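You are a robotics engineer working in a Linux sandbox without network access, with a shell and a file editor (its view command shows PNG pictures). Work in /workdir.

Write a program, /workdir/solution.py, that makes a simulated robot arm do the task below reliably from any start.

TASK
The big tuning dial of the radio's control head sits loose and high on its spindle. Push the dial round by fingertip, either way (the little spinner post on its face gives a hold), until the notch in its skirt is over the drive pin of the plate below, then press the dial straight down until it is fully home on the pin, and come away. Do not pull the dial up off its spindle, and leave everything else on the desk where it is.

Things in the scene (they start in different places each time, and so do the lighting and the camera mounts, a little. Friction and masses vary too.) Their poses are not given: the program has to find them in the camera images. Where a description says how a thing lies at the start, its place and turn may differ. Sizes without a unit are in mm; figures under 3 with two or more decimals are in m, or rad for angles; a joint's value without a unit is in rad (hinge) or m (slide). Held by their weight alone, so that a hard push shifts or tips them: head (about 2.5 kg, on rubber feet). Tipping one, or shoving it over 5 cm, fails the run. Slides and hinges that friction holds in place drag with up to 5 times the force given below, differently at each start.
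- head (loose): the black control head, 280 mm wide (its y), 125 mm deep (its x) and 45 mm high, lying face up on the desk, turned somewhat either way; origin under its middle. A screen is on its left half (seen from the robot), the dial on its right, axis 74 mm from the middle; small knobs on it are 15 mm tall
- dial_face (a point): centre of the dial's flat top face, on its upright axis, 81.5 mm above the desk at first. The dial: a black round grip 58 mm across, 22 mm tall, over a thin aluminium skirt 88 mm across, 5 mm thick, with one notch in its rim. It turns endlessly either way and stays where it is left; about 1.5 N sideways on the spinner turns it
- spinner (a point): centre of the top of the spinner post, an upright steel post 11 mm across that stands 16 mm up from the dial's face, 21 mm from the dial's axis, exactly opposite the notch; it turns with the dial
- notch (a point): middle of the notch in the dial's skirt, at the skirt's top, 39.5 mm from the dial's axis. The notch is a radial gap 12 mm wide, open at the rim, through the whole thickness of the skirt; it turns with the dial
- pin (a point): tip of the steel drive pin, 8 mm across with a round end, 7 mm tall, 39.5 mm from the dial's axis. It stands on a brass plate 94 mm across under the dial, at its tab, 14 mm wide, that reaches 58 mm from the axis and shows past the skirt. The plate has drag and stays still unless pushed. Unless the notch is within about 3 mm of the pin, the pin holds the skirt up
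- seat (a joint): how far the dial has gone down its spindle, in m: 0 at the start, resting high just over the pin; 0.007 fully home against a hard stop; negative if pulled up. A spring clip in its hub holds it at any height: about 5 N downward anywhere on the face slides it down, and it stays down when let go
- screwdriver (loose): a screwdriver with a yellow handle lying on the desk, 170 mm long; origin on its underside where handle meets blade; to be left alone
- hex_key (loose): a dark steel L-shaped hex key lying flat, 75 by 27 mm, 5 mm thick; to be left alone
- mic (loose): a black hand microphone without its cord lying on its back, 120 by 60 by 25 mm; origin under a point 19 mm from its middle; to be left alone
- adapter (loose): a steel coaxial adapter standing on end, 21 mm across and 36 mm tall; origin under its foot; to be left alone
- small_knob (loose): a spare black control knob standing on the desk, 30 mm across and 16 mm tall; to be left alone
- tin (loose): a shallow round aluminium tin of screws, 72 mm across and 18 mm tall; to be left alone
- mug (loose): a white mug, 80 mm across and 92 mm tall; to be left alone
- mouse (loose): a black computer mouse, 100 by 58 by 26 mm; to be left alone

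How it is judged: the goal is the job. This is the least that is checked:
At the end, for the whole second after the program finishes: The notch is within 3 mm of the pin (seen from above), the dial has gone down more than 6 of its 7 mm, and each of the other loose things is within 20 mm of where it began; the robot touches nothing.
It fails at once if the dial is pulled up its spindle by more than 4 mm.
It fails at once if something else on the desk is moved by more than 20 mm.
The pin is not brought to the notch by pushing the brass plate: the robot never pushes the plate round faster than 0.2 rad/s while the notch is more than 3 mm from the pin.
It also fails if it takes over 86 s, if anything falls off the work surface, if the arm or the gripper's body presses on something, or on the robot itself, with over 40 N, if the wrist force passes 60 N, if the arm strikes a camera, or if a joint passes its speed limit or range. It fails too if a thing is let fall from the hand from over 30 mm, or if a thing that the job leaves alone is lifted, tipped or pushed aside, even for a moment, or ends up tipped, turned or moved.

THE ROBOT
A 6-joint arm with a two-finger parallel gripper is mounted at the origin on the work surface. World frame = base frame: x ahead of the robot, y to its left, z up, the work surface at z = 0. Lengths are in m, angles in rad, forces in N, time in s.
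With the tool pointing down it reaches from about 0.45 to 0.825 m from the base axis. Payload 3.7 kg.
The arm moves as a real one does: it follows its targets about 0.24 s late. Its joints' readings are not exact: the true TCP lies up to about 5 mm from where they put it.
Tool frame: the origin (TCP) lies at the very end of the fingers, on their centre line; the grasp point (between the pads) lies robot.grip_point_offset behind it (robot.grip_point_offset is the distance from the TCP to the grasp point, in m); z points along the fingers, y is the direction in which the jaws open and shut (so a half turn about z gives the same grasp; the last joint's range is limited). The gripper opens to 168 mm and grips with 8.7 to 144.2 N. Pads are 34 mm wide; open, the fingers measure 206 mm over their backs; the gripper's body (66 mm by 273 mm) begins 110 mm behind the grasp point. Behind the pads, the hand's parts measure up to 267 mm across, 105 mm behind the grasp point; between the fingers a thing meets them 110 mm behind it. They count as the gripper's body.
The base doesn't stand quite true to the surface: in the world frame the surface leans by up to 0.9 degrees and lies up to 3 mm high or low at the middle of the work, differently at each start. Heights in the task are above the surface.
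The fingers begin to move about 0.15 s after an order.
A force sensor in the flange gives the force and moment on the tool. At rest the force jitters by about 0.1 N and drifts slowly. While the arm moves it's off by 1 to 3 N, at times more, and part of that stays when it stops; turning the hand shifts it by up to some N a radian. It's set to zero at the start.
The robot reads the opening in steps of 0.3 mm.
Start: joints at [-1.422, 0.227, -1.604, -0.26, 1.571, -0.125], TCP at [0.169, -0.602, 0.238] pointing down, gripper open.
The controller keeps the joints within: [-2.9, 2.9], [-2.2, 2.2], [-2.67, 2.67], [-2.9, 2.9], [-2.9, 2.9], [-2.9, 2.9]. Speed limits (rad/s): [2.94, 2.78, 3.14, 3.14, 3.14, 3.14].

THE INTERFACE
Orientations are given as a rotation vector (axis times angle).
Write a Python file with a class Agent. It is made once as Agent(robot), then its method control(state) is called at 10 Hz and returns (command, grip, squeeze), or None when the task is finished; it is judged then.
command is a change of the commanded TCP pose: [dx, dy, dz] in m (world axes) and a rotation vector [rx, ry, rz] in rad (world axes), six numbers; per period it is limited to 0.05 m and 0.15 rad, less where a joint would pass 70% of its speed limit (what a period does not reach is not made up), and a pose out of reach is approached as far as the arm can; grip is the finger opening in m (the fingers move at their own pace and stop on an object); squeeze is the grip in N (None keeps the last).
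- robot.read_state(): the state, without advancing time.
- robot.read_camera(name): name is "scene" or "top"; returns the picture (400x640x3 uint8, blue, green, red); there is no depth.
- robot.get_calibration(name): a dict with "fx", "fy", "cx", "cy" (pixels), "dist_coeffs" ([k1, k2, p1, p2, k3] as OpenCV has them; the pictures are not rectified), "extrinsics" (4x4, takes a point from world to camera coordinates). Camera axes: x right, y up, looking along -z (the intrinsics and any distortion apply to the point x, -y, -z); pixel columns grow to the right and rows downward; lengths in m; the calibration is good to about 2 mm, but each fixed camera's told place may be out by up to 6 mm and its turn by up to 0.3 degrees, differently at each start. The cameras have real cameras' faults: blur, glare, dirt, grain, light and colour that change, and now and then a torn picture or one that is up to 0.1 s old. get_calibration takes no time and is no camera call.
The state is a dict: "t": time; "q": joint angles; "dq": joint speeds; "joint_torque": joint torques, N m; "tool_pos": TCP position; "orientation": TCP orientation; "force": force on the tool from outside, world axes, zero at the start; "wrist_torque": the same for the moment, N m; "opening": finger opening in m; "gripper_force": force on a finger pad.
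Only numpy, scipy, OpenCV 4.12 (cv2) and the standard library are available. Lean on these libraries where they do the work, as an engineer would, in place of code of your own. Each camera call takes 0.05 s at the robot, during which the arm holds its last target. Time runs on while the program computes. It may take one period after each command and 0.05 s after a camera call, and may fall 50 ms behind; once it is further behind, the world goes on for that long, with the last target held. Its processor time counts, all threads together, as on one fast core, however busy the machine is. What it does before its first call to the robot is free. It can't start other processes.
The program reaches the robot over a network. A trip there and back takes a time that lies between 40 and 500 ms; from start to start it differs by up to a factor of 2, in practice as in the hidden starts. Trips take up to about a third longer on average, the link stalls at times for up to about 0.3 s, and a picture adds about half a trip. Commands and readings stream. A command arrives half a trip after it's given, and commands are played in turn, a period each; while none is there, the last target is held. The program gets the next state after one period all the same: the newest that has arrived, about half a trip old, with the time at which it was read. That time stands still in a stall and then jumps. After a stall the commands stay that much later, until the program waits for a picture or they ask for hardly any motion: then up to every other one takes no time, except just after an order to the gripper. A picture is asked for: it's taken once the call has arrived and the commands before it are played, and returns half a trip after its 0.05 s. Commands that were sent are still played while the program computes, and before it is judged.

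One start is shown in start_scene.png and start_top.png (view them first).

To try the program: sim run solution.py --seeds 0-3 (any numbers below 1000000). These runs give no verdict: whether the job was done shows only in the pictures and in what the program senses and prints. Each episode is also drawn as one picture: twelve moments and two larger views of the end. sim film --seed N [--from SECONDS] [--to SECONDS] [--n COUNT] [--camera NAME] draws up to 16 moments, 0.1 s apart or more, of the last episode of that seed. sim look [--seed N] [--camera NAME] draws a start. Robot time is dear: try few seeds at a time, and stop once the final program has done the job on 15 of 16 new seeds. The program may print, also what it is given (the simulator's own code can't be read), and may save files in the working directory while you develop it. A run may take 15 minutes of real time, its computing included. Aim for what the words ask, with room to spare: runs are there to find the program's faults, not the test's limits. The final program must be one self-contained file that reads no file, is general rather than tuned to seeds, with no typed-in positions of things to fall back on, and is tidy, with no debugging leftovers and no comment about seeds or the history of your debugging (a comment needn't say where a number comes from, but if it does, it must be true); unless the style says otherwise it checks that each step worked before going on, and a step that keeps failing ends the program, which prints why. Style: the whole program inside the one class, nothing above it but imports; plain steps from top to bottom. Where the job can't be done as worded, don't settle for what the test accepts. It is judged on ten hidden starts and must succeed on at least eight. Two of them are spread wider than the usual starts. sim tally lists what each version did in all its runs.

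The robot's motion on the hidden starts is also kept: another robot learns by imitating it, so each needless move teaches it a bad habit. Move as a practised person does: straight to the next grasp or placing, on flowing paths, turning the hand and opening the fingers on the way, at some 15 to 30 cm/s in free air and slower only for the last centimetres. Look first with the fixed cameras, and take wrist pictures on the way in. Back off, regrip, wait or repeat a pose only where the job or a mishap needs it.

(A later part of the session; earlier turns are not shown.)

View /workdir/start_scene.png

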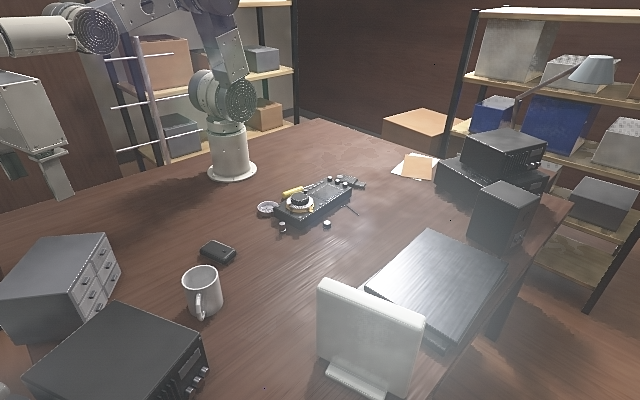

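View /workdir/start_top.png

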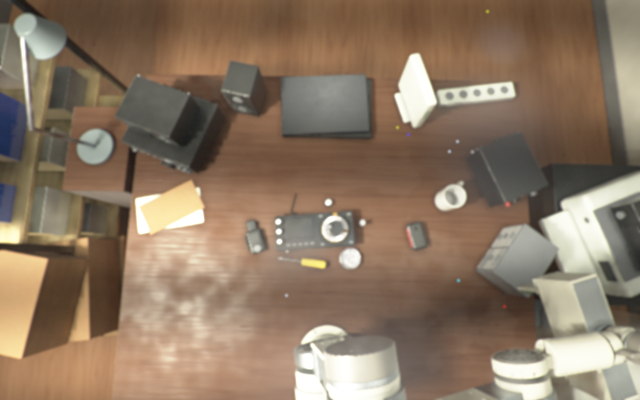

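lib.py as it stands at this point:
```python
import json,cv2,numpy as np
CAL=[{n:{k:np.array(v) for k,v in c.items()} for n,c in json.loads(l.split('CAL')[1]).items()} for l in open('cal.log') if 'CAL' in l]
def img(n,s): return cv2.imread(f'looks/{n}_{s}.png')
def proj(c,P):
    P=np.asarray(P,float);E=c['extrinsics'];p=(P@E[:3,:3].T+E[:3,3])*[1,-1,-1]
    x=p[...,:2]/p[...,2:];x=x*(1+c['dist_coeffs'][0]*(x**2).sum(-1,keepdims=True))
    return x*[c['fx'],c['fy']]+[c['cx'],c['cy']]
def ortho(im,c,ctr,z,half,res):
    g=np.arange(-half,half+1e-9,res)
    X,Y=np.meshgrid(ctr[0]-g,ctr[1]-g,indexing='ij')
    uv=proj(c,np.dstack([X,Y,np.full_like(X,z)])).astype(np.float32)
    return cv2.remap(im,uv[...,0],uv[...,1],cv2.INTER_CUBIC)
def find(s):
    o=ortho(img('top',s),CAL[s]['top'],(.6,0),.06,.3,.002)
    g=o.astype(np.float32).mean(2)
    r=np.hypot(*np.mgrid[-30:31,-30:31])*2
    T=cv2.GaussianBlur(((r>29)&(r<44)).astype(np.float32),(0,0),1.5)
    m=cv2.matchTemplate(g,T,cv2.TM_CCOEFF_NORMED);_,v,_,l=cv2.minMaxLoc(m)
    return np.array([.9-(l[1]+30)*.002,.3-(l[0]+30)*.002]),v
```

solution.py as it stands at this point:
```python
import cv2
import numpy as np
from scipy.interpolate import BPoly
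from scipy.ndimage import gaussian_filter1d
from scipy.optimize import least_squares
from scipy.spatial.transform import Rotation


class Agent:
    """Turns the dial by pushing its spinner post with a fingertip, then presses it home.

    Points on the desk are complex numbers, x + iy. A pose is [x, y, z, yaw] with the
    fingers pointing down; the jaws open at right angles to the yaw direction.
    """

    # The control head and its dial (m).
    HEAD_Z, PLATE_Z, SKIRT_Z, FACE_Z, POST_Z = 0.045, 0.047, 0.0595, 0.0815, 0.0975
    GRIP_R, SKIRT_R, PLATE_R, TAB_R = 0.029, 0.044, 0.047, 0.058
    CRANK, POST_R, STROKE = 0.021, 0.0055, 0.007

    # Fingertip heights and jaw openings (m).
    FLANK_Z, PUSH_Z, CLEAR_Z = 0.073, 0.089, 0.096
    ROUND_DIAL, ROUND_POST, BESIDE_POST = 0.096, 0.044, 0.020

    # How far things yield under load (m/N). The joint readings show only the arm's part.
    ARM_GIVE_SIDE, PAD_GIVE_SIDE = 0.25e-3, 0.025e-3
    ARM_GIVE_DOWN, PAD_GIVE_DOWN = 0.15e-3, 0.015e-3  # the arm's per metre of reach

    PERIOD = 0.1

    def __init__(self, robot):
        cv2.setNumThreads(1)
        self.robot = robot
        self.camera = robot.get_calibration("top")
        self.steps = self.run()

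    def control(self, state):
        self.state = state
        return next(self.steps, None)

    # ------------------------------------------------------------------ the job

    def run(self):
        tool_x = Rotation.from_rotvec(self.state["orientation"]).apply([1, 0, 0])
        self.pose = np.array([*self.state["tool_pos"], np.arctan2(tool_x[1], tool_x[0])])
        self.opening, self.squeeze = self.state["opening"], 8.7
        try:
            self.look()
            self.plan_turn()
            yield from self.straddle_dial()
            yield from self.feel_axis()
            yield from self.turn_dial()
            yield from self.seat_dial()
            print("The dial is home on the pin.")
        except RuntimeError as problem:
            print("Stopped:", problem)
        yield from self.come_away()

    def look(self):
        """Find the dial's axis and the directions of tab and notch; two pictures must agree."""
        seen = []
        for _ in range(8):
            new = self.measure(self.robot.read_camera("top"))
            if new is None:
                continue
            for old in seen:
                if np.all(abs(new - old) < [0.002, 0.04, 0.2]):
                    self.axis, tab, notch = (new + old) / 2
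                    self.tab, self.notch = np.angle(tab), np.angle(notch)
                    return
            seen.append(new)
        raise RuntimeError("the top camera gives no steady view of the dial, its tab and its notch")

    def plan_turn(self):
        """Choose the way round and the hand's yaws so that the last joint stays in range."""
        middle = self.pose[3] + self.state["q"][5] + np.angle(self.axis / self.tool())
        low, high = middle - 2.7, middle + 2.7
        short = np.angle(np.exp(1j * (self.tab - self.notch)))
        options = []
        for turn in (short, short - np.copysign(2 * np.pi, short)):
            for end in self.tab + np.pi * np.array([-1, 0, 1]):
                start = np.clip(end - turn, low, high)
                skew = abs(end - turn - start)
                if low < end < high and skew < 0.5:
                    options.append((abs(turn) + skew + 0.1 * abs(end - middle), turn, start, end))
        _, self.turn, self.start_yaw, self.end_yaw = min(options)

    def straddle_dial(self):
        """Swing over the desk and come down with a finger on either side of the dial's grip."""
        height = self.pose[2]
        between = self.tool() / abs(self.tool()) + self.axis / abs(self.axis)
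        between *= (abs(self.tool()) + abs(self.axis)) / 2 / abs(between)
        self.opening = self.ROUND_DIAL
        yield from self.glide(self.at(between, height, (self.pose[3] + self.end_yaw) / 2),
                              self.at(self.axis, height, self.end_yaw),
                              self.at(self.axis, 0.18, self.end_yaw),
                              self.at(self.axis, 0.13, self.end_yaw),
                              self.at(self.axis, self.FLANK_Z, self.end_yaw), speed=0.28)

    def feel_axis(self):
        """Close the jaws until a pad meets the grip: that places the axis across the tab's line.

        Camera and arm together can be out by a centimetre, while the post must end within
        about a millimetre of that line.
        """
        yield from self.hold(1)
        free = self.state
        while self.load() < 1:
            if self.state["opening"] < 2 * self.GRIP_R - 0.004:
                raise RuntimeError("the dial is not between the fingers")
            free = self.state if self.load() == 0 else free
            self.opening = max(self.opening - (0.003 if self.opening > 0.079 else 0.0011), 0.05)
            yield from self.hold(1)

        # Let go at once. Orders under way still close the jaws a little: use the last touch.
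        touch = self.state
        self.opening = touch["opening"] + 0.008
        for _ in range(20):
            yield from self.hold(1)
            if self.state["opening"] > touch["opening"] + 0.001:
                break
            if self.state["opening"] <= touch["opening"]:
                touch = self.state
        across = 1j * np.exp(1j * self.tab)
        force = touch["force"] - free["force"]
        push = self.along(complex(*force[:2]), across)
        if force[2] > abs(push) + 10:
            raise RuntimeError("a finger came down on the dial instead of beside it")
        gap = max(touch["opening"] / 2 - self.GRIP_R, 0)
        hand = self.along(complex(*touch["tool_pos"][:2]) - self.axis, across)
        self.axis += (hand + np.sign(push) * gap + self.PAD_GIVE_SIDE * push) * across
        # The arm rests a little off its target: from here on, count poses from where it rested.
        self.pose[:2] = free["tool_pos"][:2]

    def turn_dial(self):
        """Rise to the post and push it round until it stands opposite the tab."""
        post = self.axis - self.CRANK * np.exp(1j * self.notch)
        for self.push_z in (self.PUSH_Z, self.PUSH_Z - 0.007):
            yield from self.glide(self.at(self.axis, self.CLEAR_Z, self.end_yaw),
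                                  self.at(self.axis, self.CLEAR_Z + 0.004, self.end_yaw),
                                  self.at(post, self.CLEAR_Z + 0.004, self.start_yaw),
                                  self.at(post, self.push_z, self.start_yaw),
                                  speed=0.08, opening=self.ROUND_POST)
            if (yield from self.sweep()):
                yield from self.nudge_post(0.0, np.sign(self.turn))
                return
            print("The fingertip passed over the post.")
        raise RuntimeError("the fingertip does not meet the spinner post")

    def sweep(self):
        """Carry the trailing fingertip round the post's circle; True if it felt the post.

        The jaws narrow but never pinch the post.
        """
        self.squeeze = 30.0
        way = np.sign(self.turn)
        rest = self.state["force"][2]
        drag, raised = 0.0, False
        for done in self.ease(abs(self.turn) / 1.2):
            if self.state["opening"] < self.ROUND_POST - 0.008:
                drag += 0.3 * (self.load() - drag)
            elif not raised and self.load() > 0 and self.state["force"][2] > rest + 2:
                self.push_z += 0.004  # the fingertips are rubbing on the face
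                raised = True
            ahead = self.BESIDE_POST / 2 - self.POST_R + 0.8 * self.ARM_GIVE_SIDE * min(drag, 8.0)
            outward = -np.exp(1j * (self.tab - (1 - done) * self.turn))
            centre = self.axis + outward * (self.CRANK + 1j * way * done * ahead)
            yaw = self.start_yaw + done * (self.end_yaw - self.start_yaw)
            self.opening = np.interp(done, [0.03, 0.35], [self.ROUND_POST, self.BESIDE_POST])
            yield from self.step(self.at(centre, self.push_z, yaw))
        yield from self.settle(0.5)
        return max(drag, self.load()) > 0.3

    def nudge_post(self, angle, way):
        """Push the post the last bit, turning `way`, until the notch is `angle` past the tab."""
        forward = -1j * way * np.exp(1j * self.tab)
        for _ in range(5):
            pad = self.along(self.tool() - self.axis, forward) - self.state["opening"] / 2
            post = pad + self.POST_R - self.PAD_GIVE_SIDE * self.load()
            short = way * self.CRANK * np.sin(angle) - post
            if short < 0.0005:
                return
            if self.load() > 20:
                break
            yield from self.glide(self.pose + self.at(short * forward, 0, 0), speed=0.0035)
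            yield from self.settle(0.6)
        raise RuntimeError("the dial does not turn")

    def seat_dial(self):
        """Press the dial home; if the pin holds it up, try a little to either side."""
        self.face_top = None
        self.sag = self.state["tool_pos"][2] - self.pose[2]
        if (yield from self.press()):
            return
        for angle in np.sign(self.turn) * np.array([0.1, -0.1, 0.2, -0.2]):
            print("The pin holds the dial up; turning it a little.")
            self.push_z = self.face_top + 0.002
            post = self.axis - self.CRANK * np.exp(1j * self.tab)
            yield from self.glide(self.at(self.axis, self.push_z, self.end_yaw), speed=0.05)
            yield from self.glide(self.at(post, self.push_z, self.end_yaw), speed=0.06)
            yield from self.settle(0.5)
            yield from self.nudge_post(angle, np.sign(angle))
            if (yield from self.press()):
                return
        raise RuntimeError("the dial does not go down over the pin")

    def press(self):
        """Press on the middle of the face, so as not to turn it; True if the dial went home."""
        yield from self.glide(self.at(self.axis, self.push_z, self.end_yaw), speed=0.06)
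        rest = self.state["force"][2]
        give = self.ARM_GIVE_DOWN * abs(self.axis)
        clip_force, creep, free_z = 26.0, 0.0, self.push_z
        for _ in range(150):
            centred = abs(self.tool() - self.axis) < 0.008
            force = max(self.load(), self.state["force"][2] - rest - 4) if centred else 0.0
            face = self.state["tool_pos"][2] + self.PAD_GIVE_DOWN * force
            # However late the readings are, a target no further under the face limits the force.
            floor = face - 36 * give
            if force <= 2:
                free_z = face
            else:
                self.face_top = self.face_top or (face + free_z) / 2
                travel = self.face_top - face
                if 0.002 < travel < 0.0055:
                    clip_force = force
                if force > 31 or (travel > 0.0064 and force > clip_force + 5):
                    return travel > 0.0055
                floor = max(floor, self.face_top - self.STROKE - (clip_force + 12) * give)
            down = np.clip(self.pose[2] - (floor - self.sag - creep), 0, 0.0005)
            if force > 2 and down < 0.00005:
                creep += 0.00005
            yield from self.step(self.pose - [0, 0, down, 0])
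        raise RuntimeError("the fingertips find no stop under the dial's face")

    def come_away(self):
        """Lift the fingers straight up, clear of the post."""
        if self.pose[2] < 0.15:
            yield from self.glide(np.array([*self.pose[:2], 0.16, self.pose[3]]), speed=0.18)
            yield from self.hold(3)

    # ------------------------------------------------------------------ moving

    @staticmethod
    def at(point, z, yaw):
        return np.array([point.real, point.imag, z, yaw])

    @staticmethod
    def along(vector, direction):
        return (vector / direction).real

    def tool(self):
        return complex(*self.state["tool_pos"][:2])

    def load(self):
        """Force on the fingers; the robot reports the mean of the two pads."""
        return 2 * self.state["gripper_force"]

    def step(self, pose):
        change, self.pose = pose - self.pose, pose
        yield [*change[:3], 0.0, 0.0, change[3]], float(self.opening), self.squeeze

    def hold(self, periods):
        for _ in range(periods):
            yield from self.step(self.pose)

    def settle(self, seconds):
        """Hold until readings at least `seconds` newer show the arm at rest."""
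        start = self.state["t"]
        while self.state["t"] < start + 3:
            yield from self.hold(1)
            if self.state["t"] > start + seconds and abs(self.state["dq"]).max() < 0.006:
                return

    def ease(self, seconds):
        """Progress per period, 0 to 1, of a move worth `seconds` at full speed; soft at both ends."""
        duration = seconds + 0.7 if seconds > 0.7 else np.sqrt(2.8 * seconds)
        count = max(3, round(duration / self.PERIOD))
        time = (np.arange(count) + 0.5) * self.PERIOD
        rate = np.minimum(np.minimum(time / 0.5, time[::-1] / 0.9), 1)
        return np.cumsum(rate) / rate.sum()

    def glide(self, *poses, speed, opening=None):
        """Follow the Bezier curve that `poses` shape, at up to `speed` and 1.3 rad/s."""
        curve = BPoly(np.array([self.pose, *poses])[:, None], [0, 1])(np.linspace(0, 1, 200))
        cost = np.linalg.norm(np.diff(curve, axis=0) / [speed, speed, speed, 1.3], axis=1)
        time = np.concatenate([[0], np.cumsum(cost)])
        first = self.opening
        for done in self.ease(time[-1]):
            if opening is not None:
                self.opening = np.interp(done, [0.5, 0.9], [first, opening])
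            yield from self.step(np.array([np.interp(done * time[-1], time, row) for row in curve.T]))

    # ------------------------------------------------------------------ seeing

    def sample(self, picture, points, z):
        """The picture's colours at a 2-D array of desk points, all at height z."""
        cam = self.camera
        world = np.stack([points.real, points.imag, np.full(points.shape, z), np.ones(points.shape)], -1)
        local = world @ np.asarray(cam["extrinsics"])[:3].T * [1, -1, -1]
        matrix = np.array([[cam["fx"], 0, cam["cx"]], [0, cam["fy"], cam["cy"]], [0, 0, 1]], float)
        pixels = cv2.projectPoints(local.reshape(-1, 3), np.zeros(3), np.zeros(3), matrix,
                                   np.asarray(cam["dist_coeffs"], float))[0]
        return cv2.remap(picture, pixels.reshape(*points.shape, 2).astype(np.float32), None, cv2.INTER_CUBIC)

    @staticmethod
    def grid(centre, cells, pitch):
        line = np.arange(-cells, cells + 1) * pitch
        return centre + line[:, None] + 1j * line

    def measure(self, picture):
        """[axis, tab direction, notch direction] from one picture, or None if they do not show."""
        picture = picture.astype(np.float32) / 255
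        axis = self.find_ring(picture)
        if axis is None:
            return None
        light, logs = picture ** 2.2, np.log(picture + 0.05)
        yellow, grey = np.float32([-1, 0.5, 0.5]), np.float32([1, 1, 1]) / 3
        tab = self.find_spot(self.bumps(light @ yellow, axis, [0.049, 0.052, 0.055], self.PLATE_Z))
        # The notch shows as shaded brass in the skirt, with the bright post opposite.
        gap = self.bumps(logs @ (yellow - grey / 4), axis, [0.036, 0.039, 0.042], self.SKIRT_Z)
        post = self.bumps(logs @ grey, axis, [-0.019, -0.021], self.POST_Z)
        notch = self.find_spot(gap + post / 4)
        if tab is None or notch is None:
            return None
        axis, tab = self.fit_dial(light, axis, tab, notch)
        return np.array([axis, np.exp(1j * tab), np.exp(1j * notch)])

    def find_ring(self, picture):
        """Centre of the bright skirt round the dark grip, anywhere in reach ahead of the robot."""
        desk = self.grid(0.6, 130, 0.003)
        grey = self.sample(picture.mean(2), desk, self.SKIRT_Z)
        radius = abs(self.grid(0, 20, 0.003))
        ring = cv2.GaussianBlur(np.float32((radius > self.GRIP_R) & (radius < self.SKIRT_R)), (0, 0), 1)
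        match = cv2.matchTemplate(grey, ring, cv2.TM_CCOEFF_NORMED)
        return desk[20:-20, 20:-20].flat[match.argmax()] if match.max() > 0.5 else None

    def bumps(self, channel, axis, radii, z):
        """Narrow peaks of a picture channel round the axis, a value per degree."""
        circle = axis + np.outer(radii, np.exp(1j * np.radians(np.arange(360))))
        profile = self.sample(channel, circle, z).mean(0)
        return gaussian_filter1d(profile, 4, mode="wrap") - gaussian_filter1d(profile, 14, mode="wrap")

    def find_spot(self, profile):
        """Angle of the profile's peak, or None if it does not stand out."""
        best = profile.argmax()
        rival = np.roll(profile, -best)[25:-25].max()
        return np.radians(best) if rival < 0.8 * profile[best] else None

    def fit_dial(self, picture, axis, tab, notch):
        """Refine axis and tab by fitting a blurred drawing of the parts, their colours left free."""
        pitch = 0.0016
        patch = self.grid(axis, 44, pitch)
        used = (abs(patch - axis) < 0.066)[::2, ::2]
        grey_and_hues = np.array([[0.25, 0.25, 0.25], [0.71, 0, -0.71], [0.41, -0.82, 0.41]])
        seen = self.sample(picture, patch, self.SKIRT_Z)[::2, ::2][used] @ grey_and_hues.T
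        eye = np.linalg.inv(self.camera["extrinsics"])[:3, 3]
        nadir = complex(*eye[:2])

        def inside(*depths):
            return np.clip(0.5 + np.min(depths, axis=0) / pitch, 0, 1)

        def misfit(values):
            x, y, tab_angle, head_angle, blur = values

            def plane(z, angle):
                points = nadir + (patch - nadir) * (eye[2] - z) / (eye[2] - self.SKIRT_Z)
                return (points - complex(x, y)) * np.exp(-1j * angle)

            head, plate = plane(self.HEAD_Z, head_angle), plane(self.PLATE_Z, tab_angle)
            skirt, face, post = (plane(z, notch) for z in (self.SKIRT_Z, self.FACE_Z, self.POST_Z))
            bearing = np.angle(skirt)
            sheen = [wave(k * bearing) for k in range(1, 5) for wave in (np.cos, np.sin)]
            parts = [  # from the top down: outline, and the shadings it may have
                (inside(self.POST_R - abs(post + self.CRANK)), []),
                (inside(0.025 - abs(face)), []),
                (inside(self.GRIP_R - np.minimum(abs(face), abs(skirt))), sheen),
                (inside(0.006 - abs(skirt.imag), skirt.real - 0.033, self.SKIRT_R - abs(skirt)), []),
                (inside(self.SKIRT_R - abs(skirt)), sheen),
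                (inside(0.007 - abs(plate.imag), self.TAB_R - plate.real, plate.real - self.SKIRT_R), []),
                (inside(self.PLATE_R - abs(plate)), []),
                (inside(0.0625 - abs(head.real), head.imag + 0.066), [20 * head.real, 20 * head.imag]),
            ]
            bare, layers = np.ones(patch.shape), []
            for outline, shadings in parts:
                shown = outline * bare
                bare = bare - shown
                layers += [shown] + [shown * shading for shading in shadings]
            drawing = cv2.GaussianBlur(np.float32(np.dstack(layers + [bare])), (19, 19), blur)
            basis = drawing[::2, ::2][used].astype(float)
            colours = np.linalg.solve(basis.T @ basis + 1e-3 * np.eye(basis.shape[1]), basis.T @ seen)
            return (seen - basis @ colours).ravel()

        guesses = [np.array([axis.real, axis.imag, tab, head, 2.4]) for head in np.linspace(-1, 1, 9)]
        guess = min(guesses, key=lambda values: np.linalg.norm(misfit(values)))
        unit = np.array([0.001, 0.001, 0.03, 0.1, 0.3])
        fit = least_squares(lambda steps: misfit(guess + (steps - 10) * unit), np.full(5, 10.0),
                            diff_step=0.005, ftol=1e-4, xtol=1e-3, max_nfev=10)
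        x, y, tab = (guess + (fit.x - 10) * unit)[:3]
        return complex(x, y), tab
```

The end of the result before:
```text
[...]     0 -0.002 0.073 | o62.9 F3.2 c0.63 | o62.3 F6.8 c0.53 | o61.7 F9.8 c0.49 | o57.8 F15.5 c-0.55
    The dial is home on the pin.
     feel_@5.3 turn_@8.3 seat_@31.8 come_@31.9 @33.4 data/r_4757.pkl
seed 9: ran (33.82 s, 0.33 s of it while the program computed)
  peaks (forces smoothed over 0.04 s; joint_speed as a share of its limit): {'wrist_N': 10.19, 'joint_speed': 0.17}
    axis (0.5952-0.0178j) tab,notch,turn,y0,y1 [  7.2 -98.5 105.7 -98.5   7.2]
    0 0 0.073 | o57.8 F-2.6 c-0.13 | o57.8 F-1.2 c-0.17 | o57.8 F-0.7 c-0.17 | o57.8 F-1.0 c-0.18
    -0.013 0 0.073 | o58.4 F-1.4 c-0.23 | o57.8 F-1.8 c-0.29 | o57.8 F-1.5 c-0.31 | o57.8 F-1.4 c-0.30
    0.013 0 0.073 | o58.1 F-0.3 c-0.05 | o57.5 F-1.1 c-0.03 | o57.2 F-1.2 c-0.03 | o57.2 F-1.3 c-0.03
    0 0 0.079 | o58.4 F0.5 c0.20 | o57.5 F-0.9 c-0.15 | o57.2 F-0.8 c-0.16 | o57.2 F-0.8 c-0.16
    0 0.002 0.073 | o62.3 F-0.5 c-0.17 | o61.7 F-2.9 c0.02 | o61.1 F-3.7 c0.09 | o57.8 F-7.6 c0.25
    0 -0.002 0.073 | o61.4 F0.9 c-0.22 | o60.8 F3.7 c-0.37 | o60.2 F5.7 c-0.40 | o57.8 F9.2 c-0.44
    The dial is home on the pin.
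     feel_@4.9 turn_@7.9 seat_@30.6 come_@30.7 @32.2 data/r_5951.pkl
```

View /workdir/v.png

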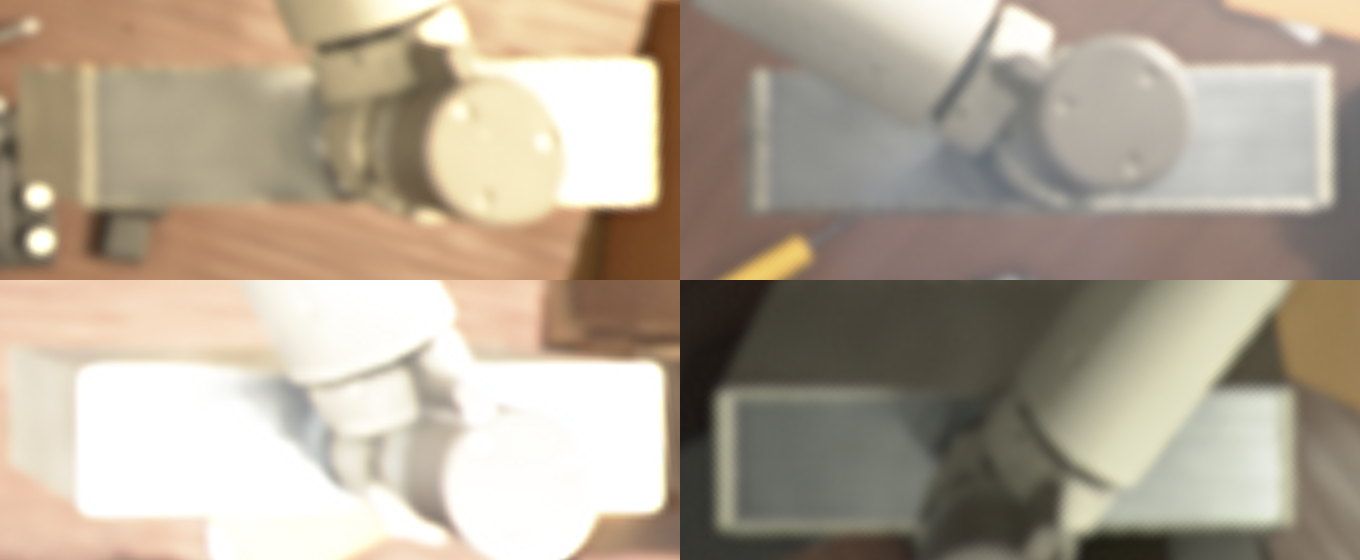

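```bash
cd /workdir; cat > gt.py <<'E'
import glob,pickle
from lib import *
GT={5:(-26.3,1.3,.5048-.0896j),6:(53,-2,.4757+.0282j),8:(41.1,2.8,.5303+.0718j),9:(7.2,2.4,.5952-.0178j),11:(-20.4,1.8,.4776-.0403j),18:(2.2,-1.8,.5491+.0603j)}
D=[(s,img('top',s),img('scene',s),CAL[s]['top'],CAL[s]['scene'],*v) for s,v in GT.items()]
for s,n,e in((34,421,2.8),(59,439,1.3),(60,678,3.3)):
    d=pickle.load(open(f'data/p_{n}_a.pkl','rb'));D.append((s,np.mean(d['top'],0).astype(np.uint8),np.mean(d['scene'],0).astype(np.uint8),d['cal'],d['cs'],np.degrees(d['tab']),e,d['a0']))
E
python3 - <<'E'
from gt import *
R=[[],[],[],[]]
for s,top,sc,ct,cs,tab,e,c in D:
    u=np.exp(1j*np.radians(tab));W=c+u*(np.arange(.075,-.06,-.0004)[:,None]+1j*np.arange(.044,-.044,-.0004))
    def S(im,cal,z):
        uv=proj(cal,np.dstack([W.real,W.imag,np.full(W.shape,z)])).astype(np.float32);return cv2.remap(im,uv[...,0],uv[...,1],cv2.INTER_CUBIC)
    a=S(top,ct,.047);y=a.astype(np.float32)@np.float32([-1,.5,.5]);y=cv2.cvtColor(cv2.normalize(y,None,0,255,cv2.NORM_MINMAX).astype(np.uint8),cv2.COLOR_GRAY2BGR)
    for r,o in zip(R,(a,y,S(sc,cs,.047))):
        if r is not R[2]:
            cv2.line(o,(110,0),(110,187),(0,0,255),1);cv2.line(o,(int(110-187*np.radians(e)),0),(110,187),(0,255,0),1)
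        cv2.putText(o,str(s),(2,14),0,.5,(255,0,0),1);r.append(o)
cv2.imwrite('v.png',np.vstack([np.hstack(r) for r in R[:3]]))
# luma/chroma registration on the screwdriver handle, and R/B registration
out=[]
for s in range(60):
    im=img('top',s).astype(np.float32);y=im@np.float32([-1,1,0]);y=cv2.GaussianBlur(y,(0,0),2)[170:300,230:420];v,u=np.unravel_index(y.argmax(),y.shape);v+=170;u+=230
    P=im[v-8:v+9,u-18:u+19];ce=[]
    for ch in(P@np.float32([-1,1,0]),P[...,1]):
        w=np.clip(ch-(ch.max()+np.median(ch))/2,0,None);n,l=cv2.connectedComponents((w>0).astype(np.uint8));w=w*(l==l[8,18]);m=cv2.moments(w.astype(np.float32));ce.append(np.array([m['m10'],m['m01']])/(m['m00']+1e-9))
    out.append(ce[0]-ce[1])
print(np.median(out,0),np.percentile(out,[25,75],axis=0))
E
```

View /workdir/v.png

```text
[0.51425929 0.05462056] [[ 0.32117655 -0.02981262]
 [ 0.75783172  0.19412824]]
```

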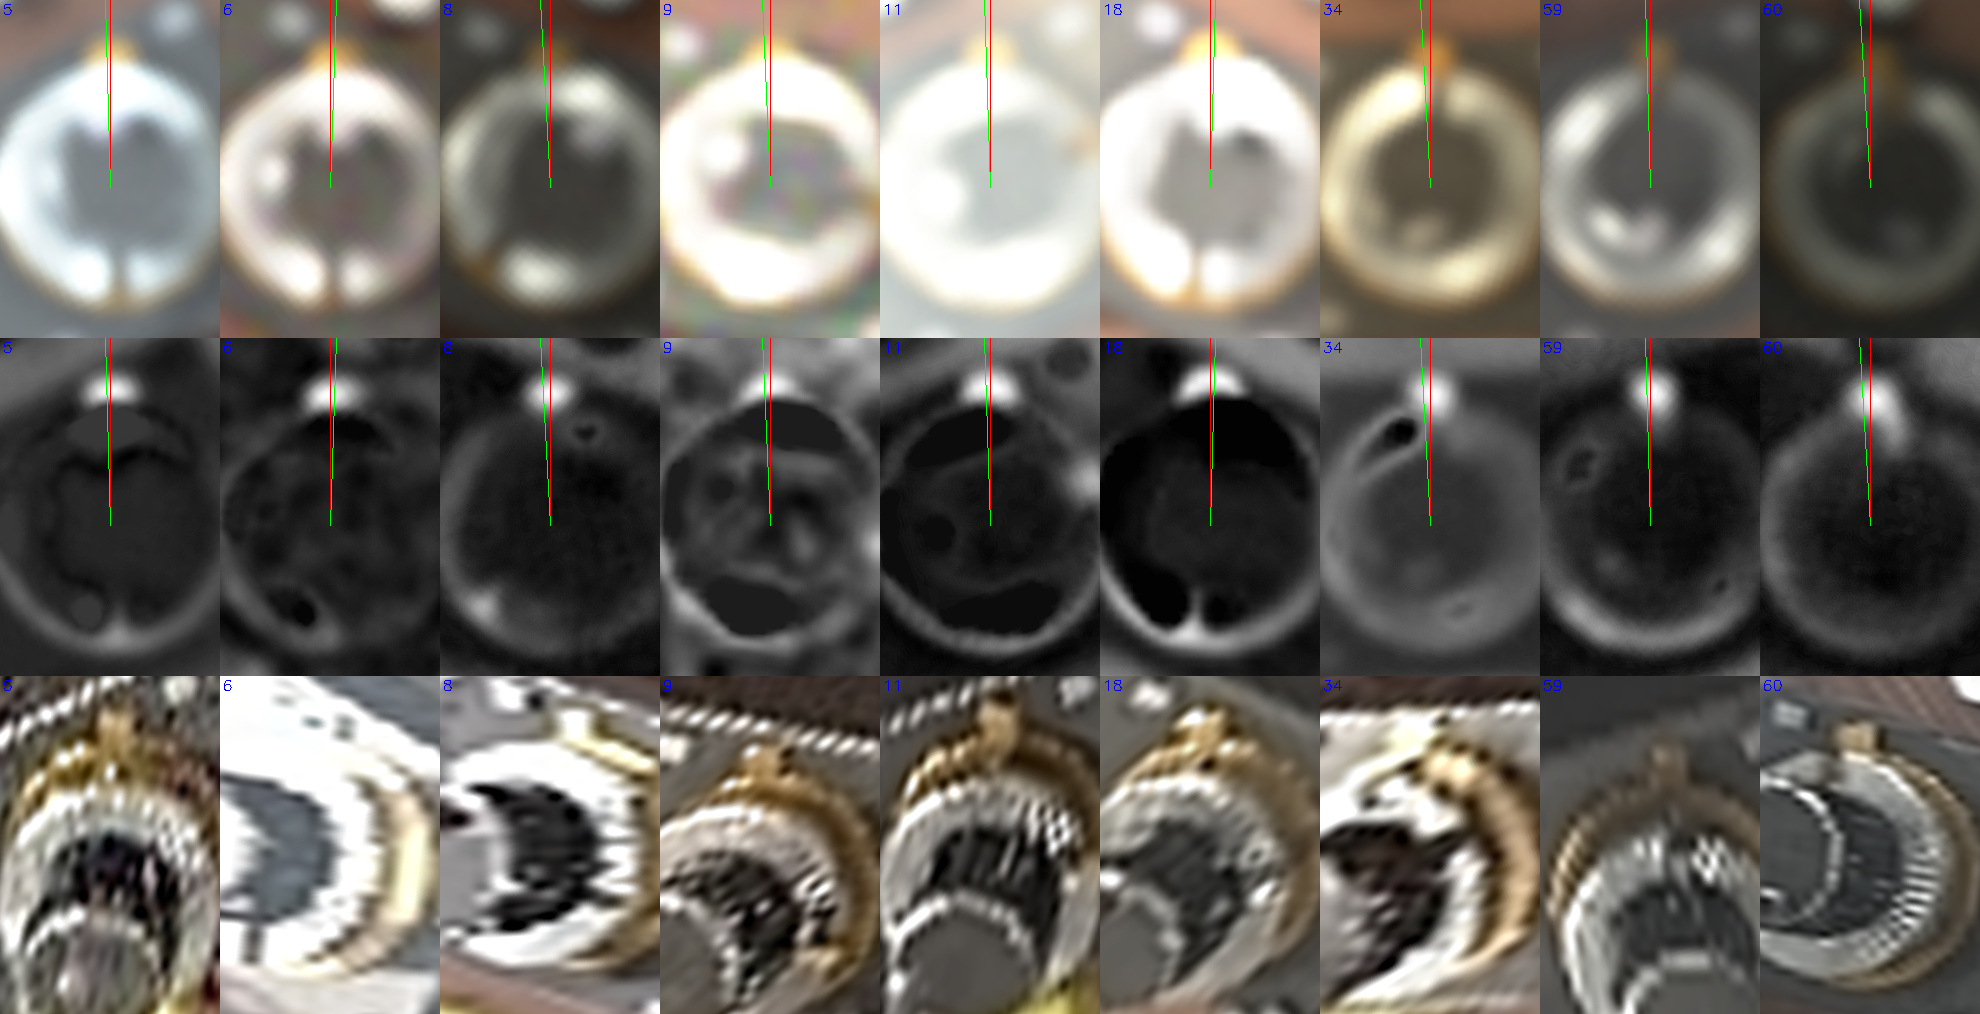

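```bash
cd /workdir; cat > sc.py <<'E'
import os
os.environ['OPENBLAS_NUM_THREADS']='1'
from gt import *
from solution import Agent
from scipy.optimize import least_squares
class R:
    def get_calibration(s,n): return s.c
r=R()
def screws(a,im,c,z=.047):
    g=(im.astype(np.float32)/255).mean(2);G=a.grid(c,90,.001);o=a.sample(g,G,z)
    d=cv2.GaussianBlur(o,(0,0),2)-cv2.GaussianBlur(o,(0,0),5)
    best=max(np.radians(np.arange(0,90,1.)),key=lambda y:sum(d[int(round(90+p.real)),int(round(90+p.imag))] for p in 70.5*np.exp(1j*(y+np.pi/2*np.arange(4)))))
    P=[]
    for p in 70.5*np.exp(1j*(best+np.pi/2*np.arange(4))):
        i,j=int(90+p.real),int(90+p.imag);w=d[i-4:i+5,j-4:j+5];k=np.unravel_index(w.argmax(),w.shape);i+=k[0]-4;j+=k[1]-4
        q=lambda a,b,c:.5*(a-c)/(a-2*b+c)
        P.append(i+q(*d[i-1:i+2,j])-90+1j*(j+q(*d[i,j-1:j+2])-90))
    return np.array(P)
if __name__=='__main__':
  for s,top,sc,ct,cs,tab,e,c in D:
    r.c=ct;a=Agent(r);P=screws(a,top,c);m=P.mean();u=np.exp(1j*np.radians(tab))
    print(s,'mech %.1f'%e,'screw-centre',np.round(m,1),'-> %.1f'%-np.degrees((m/u).imag/53),abs(P-m).round(1),np.round((P[0]+P[2])/2-m,1))
  M=[]
  for s in range(140):
    r.c=CAL[s if s<24 else 0]['top'];a=Agent(r);m=a.measure(img('top',s));M.append(screws(a,img('top',s),m[0]).mean())
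  M=np.array(M);print(M.mean(),M.real.std(),M.imag.std())
  from scipy.signal import correlate
  for s in range(6):
    im=cv2.GaussianBlur(img('top',s).astype(np.float32),(0,0),.7)[60:320,130:520];L=im.mean(2);C=im[...,2]-im[...,0];o=[]
    for ax in(1,0):
        A,B=abs(np.gradient(L,axis=ax)),abs(np.gradient(C,axis=ax));v=[(A*np.roll(B,-k,ax)).mean() for k in(-1,0,1)];o.append(.5*(v[0]-v[2])/(v[0]-2*v[1]+v[2]))
    print(np.round(o,2))
E
python3 sc.py
```

```text
5 mech 1.3 screw-centre (-1.3-3.5j) -> 4.0 [70.8 70.7 71.2 70.7] (-0.2-0.1j)
6 mech -2.0 screw-centre (1.4-3.8j) -> 3.7 [71.5 71.6 71.5 71. ] (0.3-0.1j)
8 mech 2.8 screw-centre (1.5-4.4j) -> 4.6 [71.1 71.1 71.5 71.1] (-0.1-0.2j)
9 mech 2.4 screw-centre (-0.8-4.3j) -> 4.5 [70.9 71.6 71.  70.6] (0.3-0.4j)
11 mech 1.8 screw-centre (-1-4.4j) -> 4.8 [71.5 70.5 70.8 69.8] (0.5+0j)
18 mech -1.8 screw-centre (-1.3-4j) -> 4.3 [71.6 71.  70.9 71.2] (0.3+0.2j)
34 mech 2.8 screw-centre (1.2-4.8j) -> 5.3 [71.3 70.7 71.  70.5] (0.1+0.1j)
59 mech 1.3 screw-centre (-2-3.1j) -> 3.8 [71.5 71.3 71.6 71.4] (-0+0j)
60 mech 3.3 screw-centre (2.9-5.5j) -> 6.0 [70.9 71.6 71.9 71.2] (0.1-0.5j)
(0.18806415358142528-3.9458281067185452j) 1.2275696180836406 0.7457707462299022
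[-0.24 -0.11]
[-0.24  0.01]
[-0.15 -0.14]
[-0.06 -0.05]
[-0.01 -0.11]
[-0.17 -0.09]
```

```bash
cd /workdir; cat > var.py <<'E'
import os
os.environ['OPENBLAS_NUM_THREADS']='1'
from gt import *
import itertools
src=open('solution.py').read()
class R:
    def get_calibration(s,n): return s.c
r=R()
def ev(name,*reps):
    s=src
    for a,b in reps:
        assert a in s,a
        s=s.replace(a,b)
    ns={};exec(s,ns);E=[]
    for _,top,sc,ct,cs,tab,e,c in D[:6]+[(0,img('top',k),0,*d[3:]) for k,d in zip((34,59,60),D[6:])]:
        r.c=ct;m=ns['Agent'](r).measure(top);E.append(tab+e-np.degrees(np.angle(m[1])))
    print('%-22s'%name,np.round(E,1),'mean %.1f sd %.2f'%(np.mean(E),np.std(E)))
L='[0.25, 0.25, 0.25]'
ev('base')
for w in(.05,.12,.6): ev('lum%g'%w,(L,str([w]*3)))
for g in('1.0','1.5','3.0'): ev('gamma'+g,('** 2.2','** '+g))
for n in(3,7,9): ev('four%d'%n,('range(1, 5)','range(1, %d)'%n))
ev('r62',('< 0.066)','< 0.061)'))
ev('outer',('(abs(patch - axis) < 0.066)','((abs(patch - axis) < 0.066)&(abs(patch - axis) > 0.036))'))
ev('headsheen',('[20 * head.real, 20 * head.imag]','sheen[:4]'))
ev('platesheen',('self.PLATE_R - abs(plate)), []','self.PLATE_R - abs(plate)), sheen[:2]'))
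for z in('0.049','0.051'): ev('platez'+z,('0.045, 0.047,','0.045, %s,'%z))
E
python3 var.py
```

```text
base                   [ 1.3 -2.5  2.8  3.2  1.7 -1.7  2.8  1.3  3.3] mean 1.4 sd 1.99
lum0.05                [ 0.1 -1.8  3.2  2.   1.4 -2.1  2.7  1.8  2.6] mean 1.1 sd 1.85
lum0.12                [ 1.  -2.1  2.8  2.   1.7 -2.1  2.7  1.6  3.1] mean 1.2 sd 1.87
lum0.6                 [ 1.3 -3.1  2.6  4.1  1.6 -2.   3.   1.3  3. ] mean 1.3 sd 2.24
gamma1.0               [ 1.  -2.2  2.2  2.9  1.7 -2.6  2.4  1.5  2.4] mean 1.0 sd 1.91
gamma1.5               [ 1.1 -2.4  2.4  3.   1.7 -2.1  2.6  1.4  2.8] mean 1.2 sd 1.94
gamma3.0               [ 1.3 -2.6  3.   3.2  1.7 -1.7  2.9  1.6  3.9] mean 1.5 sd 2.11
four3                  [ 1.2 -2.2  2.   2.7  1.7 -2.3  2.6  1.4  1.5] mean 1.0 sd 1.78
four7                  [ 1.2 -2.6  2.6  3.8  1.6 -1.8  2.7  0.9  3.2] mean 1.3 sd 2.06
four9                  [ 1.3 -2.5  2.6  4.2  1.6 -1.6  2.6  1.1  3.1] mean 1.4 sd 2.06
r62                    [ 1.4 -2.5  2.7  3.3  1.9 -1.8  2.9  1.5  3.3] mean 1.4 sd 2.01
outer                  [ 0.4 -2.6  1.3  3.1  2.1 -1.9  2.9  2.3  4.1] mean 1.3 sd 2.14
headsheen              [ 1.3 -2.6  2.6  2.8  1.3 -1.7  2.8  1.3  3.5] mean 1.2 sd 1.98
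platesheen             [-0.4 -4.6  2.4  2.1 -0.3 -2.5  1.2  0.9  2. ] mean 0.1 sd 2.22
platez0.049            [ 1.3 -2.6  2.6  3.2  1.5 -1.9  2.9  1.3  2.7] mean 1.2 sd 1.97
platez0.051            [ 1.2 -2.6  2.5  3.2  1.5 -1.9  2.9  1.3  1.9] mean 1.1 sd 1.93
```

```bash
cd /workdir; cat > var2.py <<'E'
from sc import *
from multiprocessing import Pool
src=open('solution.py').read()
def ev(v):
    w,n=v;ns={};exec(src.replace('[0.25, 0.25, 0.25]',str([w]*3)).replace('range(1, 5)','range(1, %d)'%n),ns);E=[]
    for s in range(0,140,1):
        r.c=CAL[s if s<24 else 0]['top'];a=ns['Agent'](r);m=a.measure(img('top',s))
        if m is None: print('none',s);continue
        P=screws(a,img('top',s),m[0]);y=np.angle(((P-P.mean())**4).mean()*-1)/4
        if abs(y)<.6:E.append(P.mean()+4j*np.exp(1j*y))
    E=np.array(E);return v,len(E),E.mean().round(2),E.real.std().round(2),E.imag.std().round(2),abs(E.imag).max().round(1)
for o in Pool(4).map(ev,[(w,n) for w in(.12,.25) for n in(3,4,5)]):print(o)
E
python3 var2.py
python3 - <<'E'
s=open('/workdir/solution.py').read()
def rep(a,b):
    global s
    assert s.count(a)==1,a
    s=s.replace(a,b)
rep('0.25e-3, 0.025e-3','0.1e-3, 0.025e-3')
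rep('0.8 * self.ARM_GIVE_SIDE','self.ARM_GIVE_SIDE')
open('/workdir/solution.py','w').write(s)
E
b(){ cat solution.py tail.py | sed "s/BIAS = 0.0/BIAS = $1/" > dev.py; echo "== bias $1"; sim run dev.py --seeds $2 | grep -v -e drawn -e printed; }; b -0.11 34; b 0.17 8
```

```text
((0.12, 3), 130, np.complex128(0.28j), np.float64(0.72), np.float64(0.62), np.float64(2.1))
((0.12, 4), 130, np.complex128(0.12-0.35j), np.float64(0.92), np.float64(0.99), np.float64(4.8))
((0.12, 5), 130, np.complex128(0.09-0.07j), np.float64(0.78), np.float64(0.66), np.float64(2.1))
((0.25, 3), 130, np.complex128(0.02+0.31j), np.float64(0.82), np.float64(0.64), np.float64(2.2))
((0.25, 4), 130, np.complex128(0.23-0.42j), np.float64(1.13), np.float64(1.08), np.float64(4.1))
((0.25, 5), 130, np.complex128(0.13-0.12j), np.float64(0.93), np.float64(0.73), np.float64(2.5))
== bias -0.11
seed 34: ran (32.63 s, 0.24 s of it while the program computed)
  peaks (forces smoothed over 0.04 s; joint_speed as a share of its limit): {'wrist_N': 43.02, 'joint_speed': 0.42}
    axis (0.4211+0.1161j) tab,notch,turn,y0,y1 [ 10.3 -94.  104.3 -94.   10.3]
    felt offset 1.8
    post at 0.07 mm, load 0.9
    press False top 83.2 travel 3.4 F 5 7 10 13 18 22 26 28
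    The pin holds the dial up; turning it a little.
    post at 2.02 mm, load 1.5
    press True top 83.2 travel 7.3 F 5 7 7 7
    The dial is home on the pin.
     feel_@5.1 turn_@8.4 seat_@13.9 come_@29.5 @31.0 data/r_4210.pkl
1 run
== bias 0.17
seed 8: ran (22.56 s, 0.29 s of it while the program computed)
  peaks (forces smoothed over 0.04 s; joint_speed as a share of its limit): {'wrist_N': 33.61, 'joint_speed': 0.4}
    axis (0.5303+0.0718j) tab,notch,turn,y0,y1 [  50.9 -178.  -131.1    2.  -129.1]
    felt offset -1.3
    post at 0.01 mm, load 1.0
    press True top 84.6 travel 7.1 F 10 10 12 13 13 12 11 11 10 10 10
    The dial is home on the pin.
     feel_@4.9 turn_@8.2 seat_@14.5 come_@19.5 @20.9 data/r_5302.pkl
1 run
```

```bash
cd /workdir; python3 - <<'E'
s=open('/workdir/solution.py').read()
def rep(a,b):
    global s
    assert s.count(a)==1,a
    s=s.replace(a,b)
rep('[0.25, 0.25, 0.25]','[0.12, 0.12, 0.12]')
rep('for k in range(1, 5) for','for k in (1, 2) for')
rep('self.grid(0.6, 130, 0.003)','self.grid(0.6, 150, 0.003)')
rep('''        for self.push_z in (self.PUSH_Z, self.PUSH_Z - 0.007):
''','''        for lower in (0.0, 0.007):
            self.push_z = self.PUSH_Z - lower
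''')
rep('return travel > 0.0055','return travel > 0.005')
rep('0.002 < travel < 0.0055','0.002 < travel < 0.005')
rep('''    ARM_GIVE_DOWN, PAD_GIVE_DOWN = 0.15e-3, 0.015e-3  # the arm's per metre of reach
''','''    ARM_GIVE_DOWN, PAD_GIVE_DOWN = 0.15e-3, 0.015e-3  # ARM_GIVE_DOWN is per metre of reach
''')
rep('''        self.steps = self.run()
''','''        self.steps = self.run()
        self.face_top = None  # height at which the fingertips first met the dial's face
''')
rep('''        self.face_top = None
        self.sag''','''        self.sag''')
rep('''                floor = max(floor, self.face_top''','''                # Aim only a little past home, so that the hard stop is met gently.
                floor = max(floor, self.face_top''')
rep('''                creep += 0.00005
''','''                creep += 0.00005  # stalled short of a verdict: lean a little harder
''')
rep('''        """Swing over the desk and come down with a finger on either side of the dial's grip."""
        height = self.pose[2]
        between = self.tool() / abs(self.tool()) + self.axis / abs(self.axis)
        between *= (abs(self.tool()) + abs(self.axis)) / 2 / abs(between)
''','''        """Swing over the desk and come down with a finger on either side of the dial's grip."""
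        height = self.pose[2]
        between = np.sqrt(self.tool() * self.axis)  # halfway round the base, at the mean reach
''')
rep('''    def along(vector, direction):
''','''    def along(vector, direction):
        """Component of a vector along a unit direction."""
''')
open('/workdir/solution.py','w').write(s)
E
cat > tv2.py <<'E'
from sc import *
import solution
mt=cv2.matchTemplate;out=[]
def spy(*a):
    global M;M=mt(*a);return M.copy()
cv2.matchTemplate=spy
for s in range(140):
    r.c=CAL[s if s<24 else 0]['top'];m=Agent(r).measure(img('top',s));b=M.max();k=np.unravel_index(M.argmax(),M.shape);cv2.circle(M,(int(k[1]),int(k[0])),10,0,-1)
    out.append((b,M.max(),b-M.max(),m is None,m[0].real,m[0].imag))
o=np.array(out);print(o.min(0).round(2),o.max(0).round(2))
E
python3 tv2.py; sed -n 1,260p solution.py
```

```text
[ 0.67  0.36  0.01  0.    0.43 -0.23] [0.85 0.73 0.46 0.   0.69 0.13]
import cv2
import numpy as np
from scipy.interpolate import BPoly
from scipy.ndimage import gaussian_filter1d
from scipy.optimize import least_squares
from scipy.spatial.transform import Rotation


class Agent:
    """Turns the dial by pushing its spinner post with a fingertip, then presses it home.

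    Points on the desk are complex numbers, x + iy. A pose is [x, y, z, yaw] with the
    fingers pointing down; the jaws open at right angles to the yaw direction.
    """

    # The control head and its dial (m).
    HEAD_Z, PLATE_Z, SKIRT_Z, FACE_Z, POST_Z = 0.045, 0.047, 0.0595, 0.0815, 0.0975
    GRIP_R, SKIRT_R, PLATE_R, TAB_R = 0.029, 0.044, 0.047, 0.058
    CRANK, POST_R, STROKE = 0.021, 0.0055, 0.007

    # Fingertip heights and jaw openings (m).
    FLANK_Z, PUSH_Z, CLEAR_Z = 0.073, 0.089, 0.096
    ROUND_DIAL, ROUND_POST, BESIDE_POST = 0.096, 0.044, 0.020

    # How far things yield under load (m/N). The joint readings show only the arm's part.
    ARM_GIVE_SIDE, PAD_GIVE_SIDE = 0.1e-3, 0.025e-3
    ARM_GIVE_DOWN, PAD_GIVE_DOWN = 0.15e-3, 0.015e-3  # ARM_GIVE_DOWN is per metre of reach

    PERIOD = 0.1

    def __init__(self, robot):
        cv2.setNumThreads(1)
        self.robot = robot
        self.camera = robot.get_calibration("top")
        self.steps = self.run()
        self.face_top = None  # height at which the fingertips first met the dial's face

    def control(self, state):
        self.state = state
        return next(self.steps, None)

    # ------------------------------------------------------------------ the job

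    def run(self):
        tool_x = Rotation.from_rotvec(self.state["orientation"]).apply([1, 0, 0])
        self.pose = np.array([*self.state["tool_pos"], np.arctan2(tool_x[1], tool_x[0])])
        self.opening, self.squeeze = self.state["opening"], 8.7
        try:
            self.look()
            self.plan_turn()
            yield from self.straddle_dial()
            yield from self.feel_axis()
            yield from self.turn_dial()
            yield from self.seat_dial()
            print("The dial is home on the pin.")
        except RuntimeError as problem:
            print("Stopped:", problem)
        yield from self.come_away()

    def look(self):
        """Find the dial's axis and the directions of tab and notch; two pictures must agree."""
        seen = []
        for _ in range(8):
            new = self.measure(self.robot.read_camera("top"))
            if new is None:
                continue
            for old in seen:
                if np.all(abs(new - old) < [0.002, 0.04, 0.2]):
                    self.axis, tab, notch = (new + old) / 2
                    self.tab, self.notch = np.angle(tab), np.angle(notch)
                    return
            seen.append(new)
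        raise RuntimeError("the top camera gives no steady view of the dial, its tab and its notch")

    def plan_turn(self):
        """Choose the way round and the hand's yaws so that the last joint stays in range."""
        middle = self.pose[3] + self.state["q"][5] + np.angle(self.axis / self.tool())
        low, high = middle - 2.7, middle + 2.7
        short = np.angle(np.exp(1j * (self.tab - self.notch)))
        options = []
        for turn in (short, short - np.copysign(2 * np.pi, short)):
            for end in self.tab + np.pi * np.array([-1, 0, 1]):
                start = np.clip(end - turn, low, high)
                skew = abs(end - turn - start)
                if low < end < high and skew < 0.5:
                    options.append((abs(turn) + skew + 0.1 * abs(end - middle), turn, start, end))
        _, self.turn, self.start_yaw, self.end_yaw = min(options)

    def straddle_dial(self):
        """Swing over the desk and come down with a finger on either side of the dial's grip."""
        height = self.pose[2]
        between = np.sqrt(self.tool() * self.axis)  # halfway round the base, at the mean reach
        self.opening = self.ROUND_DIAL
        yield from self.glide(self.at(between, height, (self.pose[3] + self.end_yaw) / 2),
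                              self.at(self.axis, height, self.end_yaw),
                              self.at(self.axis, 0.18, self.end_yaw),
                              self.at(self.axis, 0.13, self.end_yaw),
                              self.at(self.axis, self.FLANK_Z, self.end_yaw), speed=0.28)

    def feel_axis(self):
        """Close the jaws until a pad meets the grip: that places the axis across the tab's line.

        Camera and arm together can be out by a centimetre, while the post must end within
        about a millimetre of that line.
        """
        yield from self.hold(1)
        free = self.state
        while self.load() < 1:
            if self.state["opening"] < 2 * self.GRIP_R - 0.004:
                raise RuntimeError("the dial is not between the fingers")
            free = self.state if self.load() == 0 else free
            self.opening = max(self.opening - (0.003 if self.opening > 0.079 else 0.0011), 0.05)
            yield from self.hold(1)

        # Let go at once. Orders under way still close the jaws a little: use the last touch.
        touch = self.state
        self.opening = touch["opening"] + 0.008
        for _ in range(20):
            yield from self.hold(1)
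            if self.state["opening"] > touch["opening"] + 0.001:
                break
            if self.state["opening"] <= touch["opening"]:
                touch = self.state
        across = 1j * np.exp(1j * self.tab)
        force = touch["force"] - free["force"]
        push = self.along(complex(*force[:2]), across)
        if force[2] > abs(push) + 10:
            raise RuntimeError("a finger came down on the dial instead of beside it")
        gap = max(touch["opening"] / 2 - self.GRIP_R, 0)
        hand = self.along(complex(*touch["tool_pos"][:2]) - self.axis, across)
        self.axis += (hand + np.sign(push) * gap + self.PAD_GIVE_SIDE * push) * across
        # The arm rests a little off its target: from here on, count poses from where it rested.
        self.pose[:2] = free["tool_pos"][:2]

    def turn_dial(self):
        """Rise to the post and push it round until it stands opposite the tab."""
        post = self.axis - self.CRANK * np.exp(1j * self.notch)
        for lower in (0.0, 0.007):
            self.push_z = self.PUSH_Z - lower
            yield from self.glide(self.at(self.axis, self.CLEAR_Z, self.end_yaw),
                                  self.at(self.axis, self.CLEAR_Z + 0.004, self.end_yaw),
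                                  self.at(post, self.CLEAR_Z + 0.004, self.start_yaw),
                                  self.at(post, self.push_z, self.start_yaw),
                                  speed=0.08, opening=self.ROUND_POST)
            if (yield from self.sweep()):
                yield from self.nudge_post(0.0, np.sign(self.turn))
                return
            print("The fingertip passed over the post.")
        raise RuntimeError("the fingertip does not meet the spinner post")

    def sweep(self):
        """Carry the trailing fingertip round the post's circle; True if it felt the post.

        The jaws narrow but never pinch the post.
        """
        self.squeeze = 30.0
        way = np.sign(self.turn)
        rest = self.state["force"][2]
        drag, raised = 0.0, False
        for done in self.ease(abs(self.turn) / 1.2):
            if self.state["opening"] < self.ROUND_POST - 0.008:
                drag += 0.3 * (self.load() - drag)
            elif not raised and self.load() > 0 and self.state["force"][2] > rest + 2:
                self.push_z += 0.004  # the fingertips are rubbing on the face
                raised = True
            ahead = self.BESIDE_POST / 2 - self.POST_R + self.ARM_GIVE_SIDE * min(drag, 8.0)
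            outward = -np.exp(1j * (self.tab - (1 - done) * self.turn))
            centre = self.axis + outward * (self.CRANK + 1j * way * done * ahead)
            yaw = self.start_yaw + done * (self.end_yaw - self.start_yaw)
            self.opening = np.interp(done, [0.03, 0.35], [self.ROUND_POST, self.BESIDE_POST])
            yield from self.step(self.at(centre, self.push_z, yaw))
        yield from self.settle(0.5)
        return max(drag, self.load()) > 0.3

    def nudge_post(self, angle, way):
        """Push the post the last bit, turning `way`, until the notch is `angle` past the tab."""
        forward = -1j * way * np.exp(1j * self.tab)
        for _ in range(5):
            pad = self.along(self.tool() - self.axis, forward) - self.state["opening"] / 2
            post = pad + self.POST_R - self.PAD_GIVE_SIDE * self.load()
            short = way * self.CRANK * np.sin(angle) - post
            if short < 0.0005:
                return
            if self.load() > 20:
                break
            yield from self.glide(self.pose + self.at(short * forward, 0, 0), speed=0.0035)
            yield from self.settle(0.6)
        raise RuntimeError("the dial does not turn")

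    def seat_dial(self):
        """Press the dial home; if the pin holds it up, try a little to either side."""
        self.sag = self.state["tool_pos"][2] - self.pose[2]
        if (yield from self.press()):
            return
        for angle in np.sign(self.turn) * np.array([0.1, -0.1, 0.2, -0.2]):
            print("The pin holds the dial up; turning it a little.")
            self.push_z = self.face_top + 0.002
            post = self.axis - self.CRANK * np.exp(1j * self.tab)
            yield from self.glide(self.at(self.axis, self.push_z, self.end_yaw), speed=0.05)
            yield from self.glide(self.at(post, self.push_z, self.end_yaw), speed=0.06)
            yield from self.settle(0.5)
            yield from self.nudge_post(angle, np.sign(angle))
            if (yield from self.press()):
                return
        raise RuntimeError("the dial does not go down over the pin")

    def press(self):
        """Press on the middle of the face, so as not to turn it; True if the dial went home."""
        yield from self.glide(self.at(self.axis, self.push_z, self.end_yaw), speed=0.06)
        rest = self.state["force"][2]
        give = self.ARM_GIVE_DOWN * abs(self.axis)
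        clip_force, creep, free_z = 26.0, 0.0, self.push_z
        for _ in range(150):
            centred = abs(self.tool() - self.axis) < 0.008
            force = max(self.load(), self.state["force"][2] - rest - 4) if centred else 0.0
            face = self.state["tool_pos"][2] + self.PAD_GIVE_DOWN * force
            # However late the readings are, a target no further under the face limits the force.
            floor = face - 36 * give
            if force <= 2:
                free_z = face
            else:
                self.face_top = self.face_top or (face + free_z) / 2
                travel = self.face_top - face
                if 0.002 < travel < 0.005:
                    clip_force = force
                if force > 31 or (travel > 0.0064 and force > clip_force + 5):
                    return travel > 0.005
                # Aim only a little past home, so that the hard stop is met gently.
                floor = max(floor, self.face_top - self.STROKE - (clip_force + 12) * give)
            down = np.clip(self.pose[2] - (floor - self.sag - creep), 0, 0.0005)
            if force > 2 and down < 0.00005:
                creep += 0.00005  # stalled short of a verdict: lean a little harder
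            yield from self.step(self.pose - [0, 0, down, 0])
        raise RuntimeError("the fingertips find no stop under the dial's face")

    def come_away(self):
        """Lift the fingers straight up, clear of the post."""
        if self.pose[2] < 0.15:
            yield from self.glide(np.array([*self.pose[:2], 0.16, self.pose[3]]), speed=0.18)
            yield from self.hold(3)

    # ------------------------------------------------------------------ moving

    @staticmethod
    def at(point, z, yaw):
        return np.array([point.real, point.imag, z, yaw])

    @staticmethod
    def along(vector, direction):
        """Component of a vector along a unit direction."""
        return (vector / direction).real

    def tool(self):
        return complex(*self.state["tool_pos"][:2])

    def load(self):
        """Force on the fingers; the robot reports the mean of the two pads."""
        return 2 * self.state["gripper_force"]

    def step(self, pose):
```

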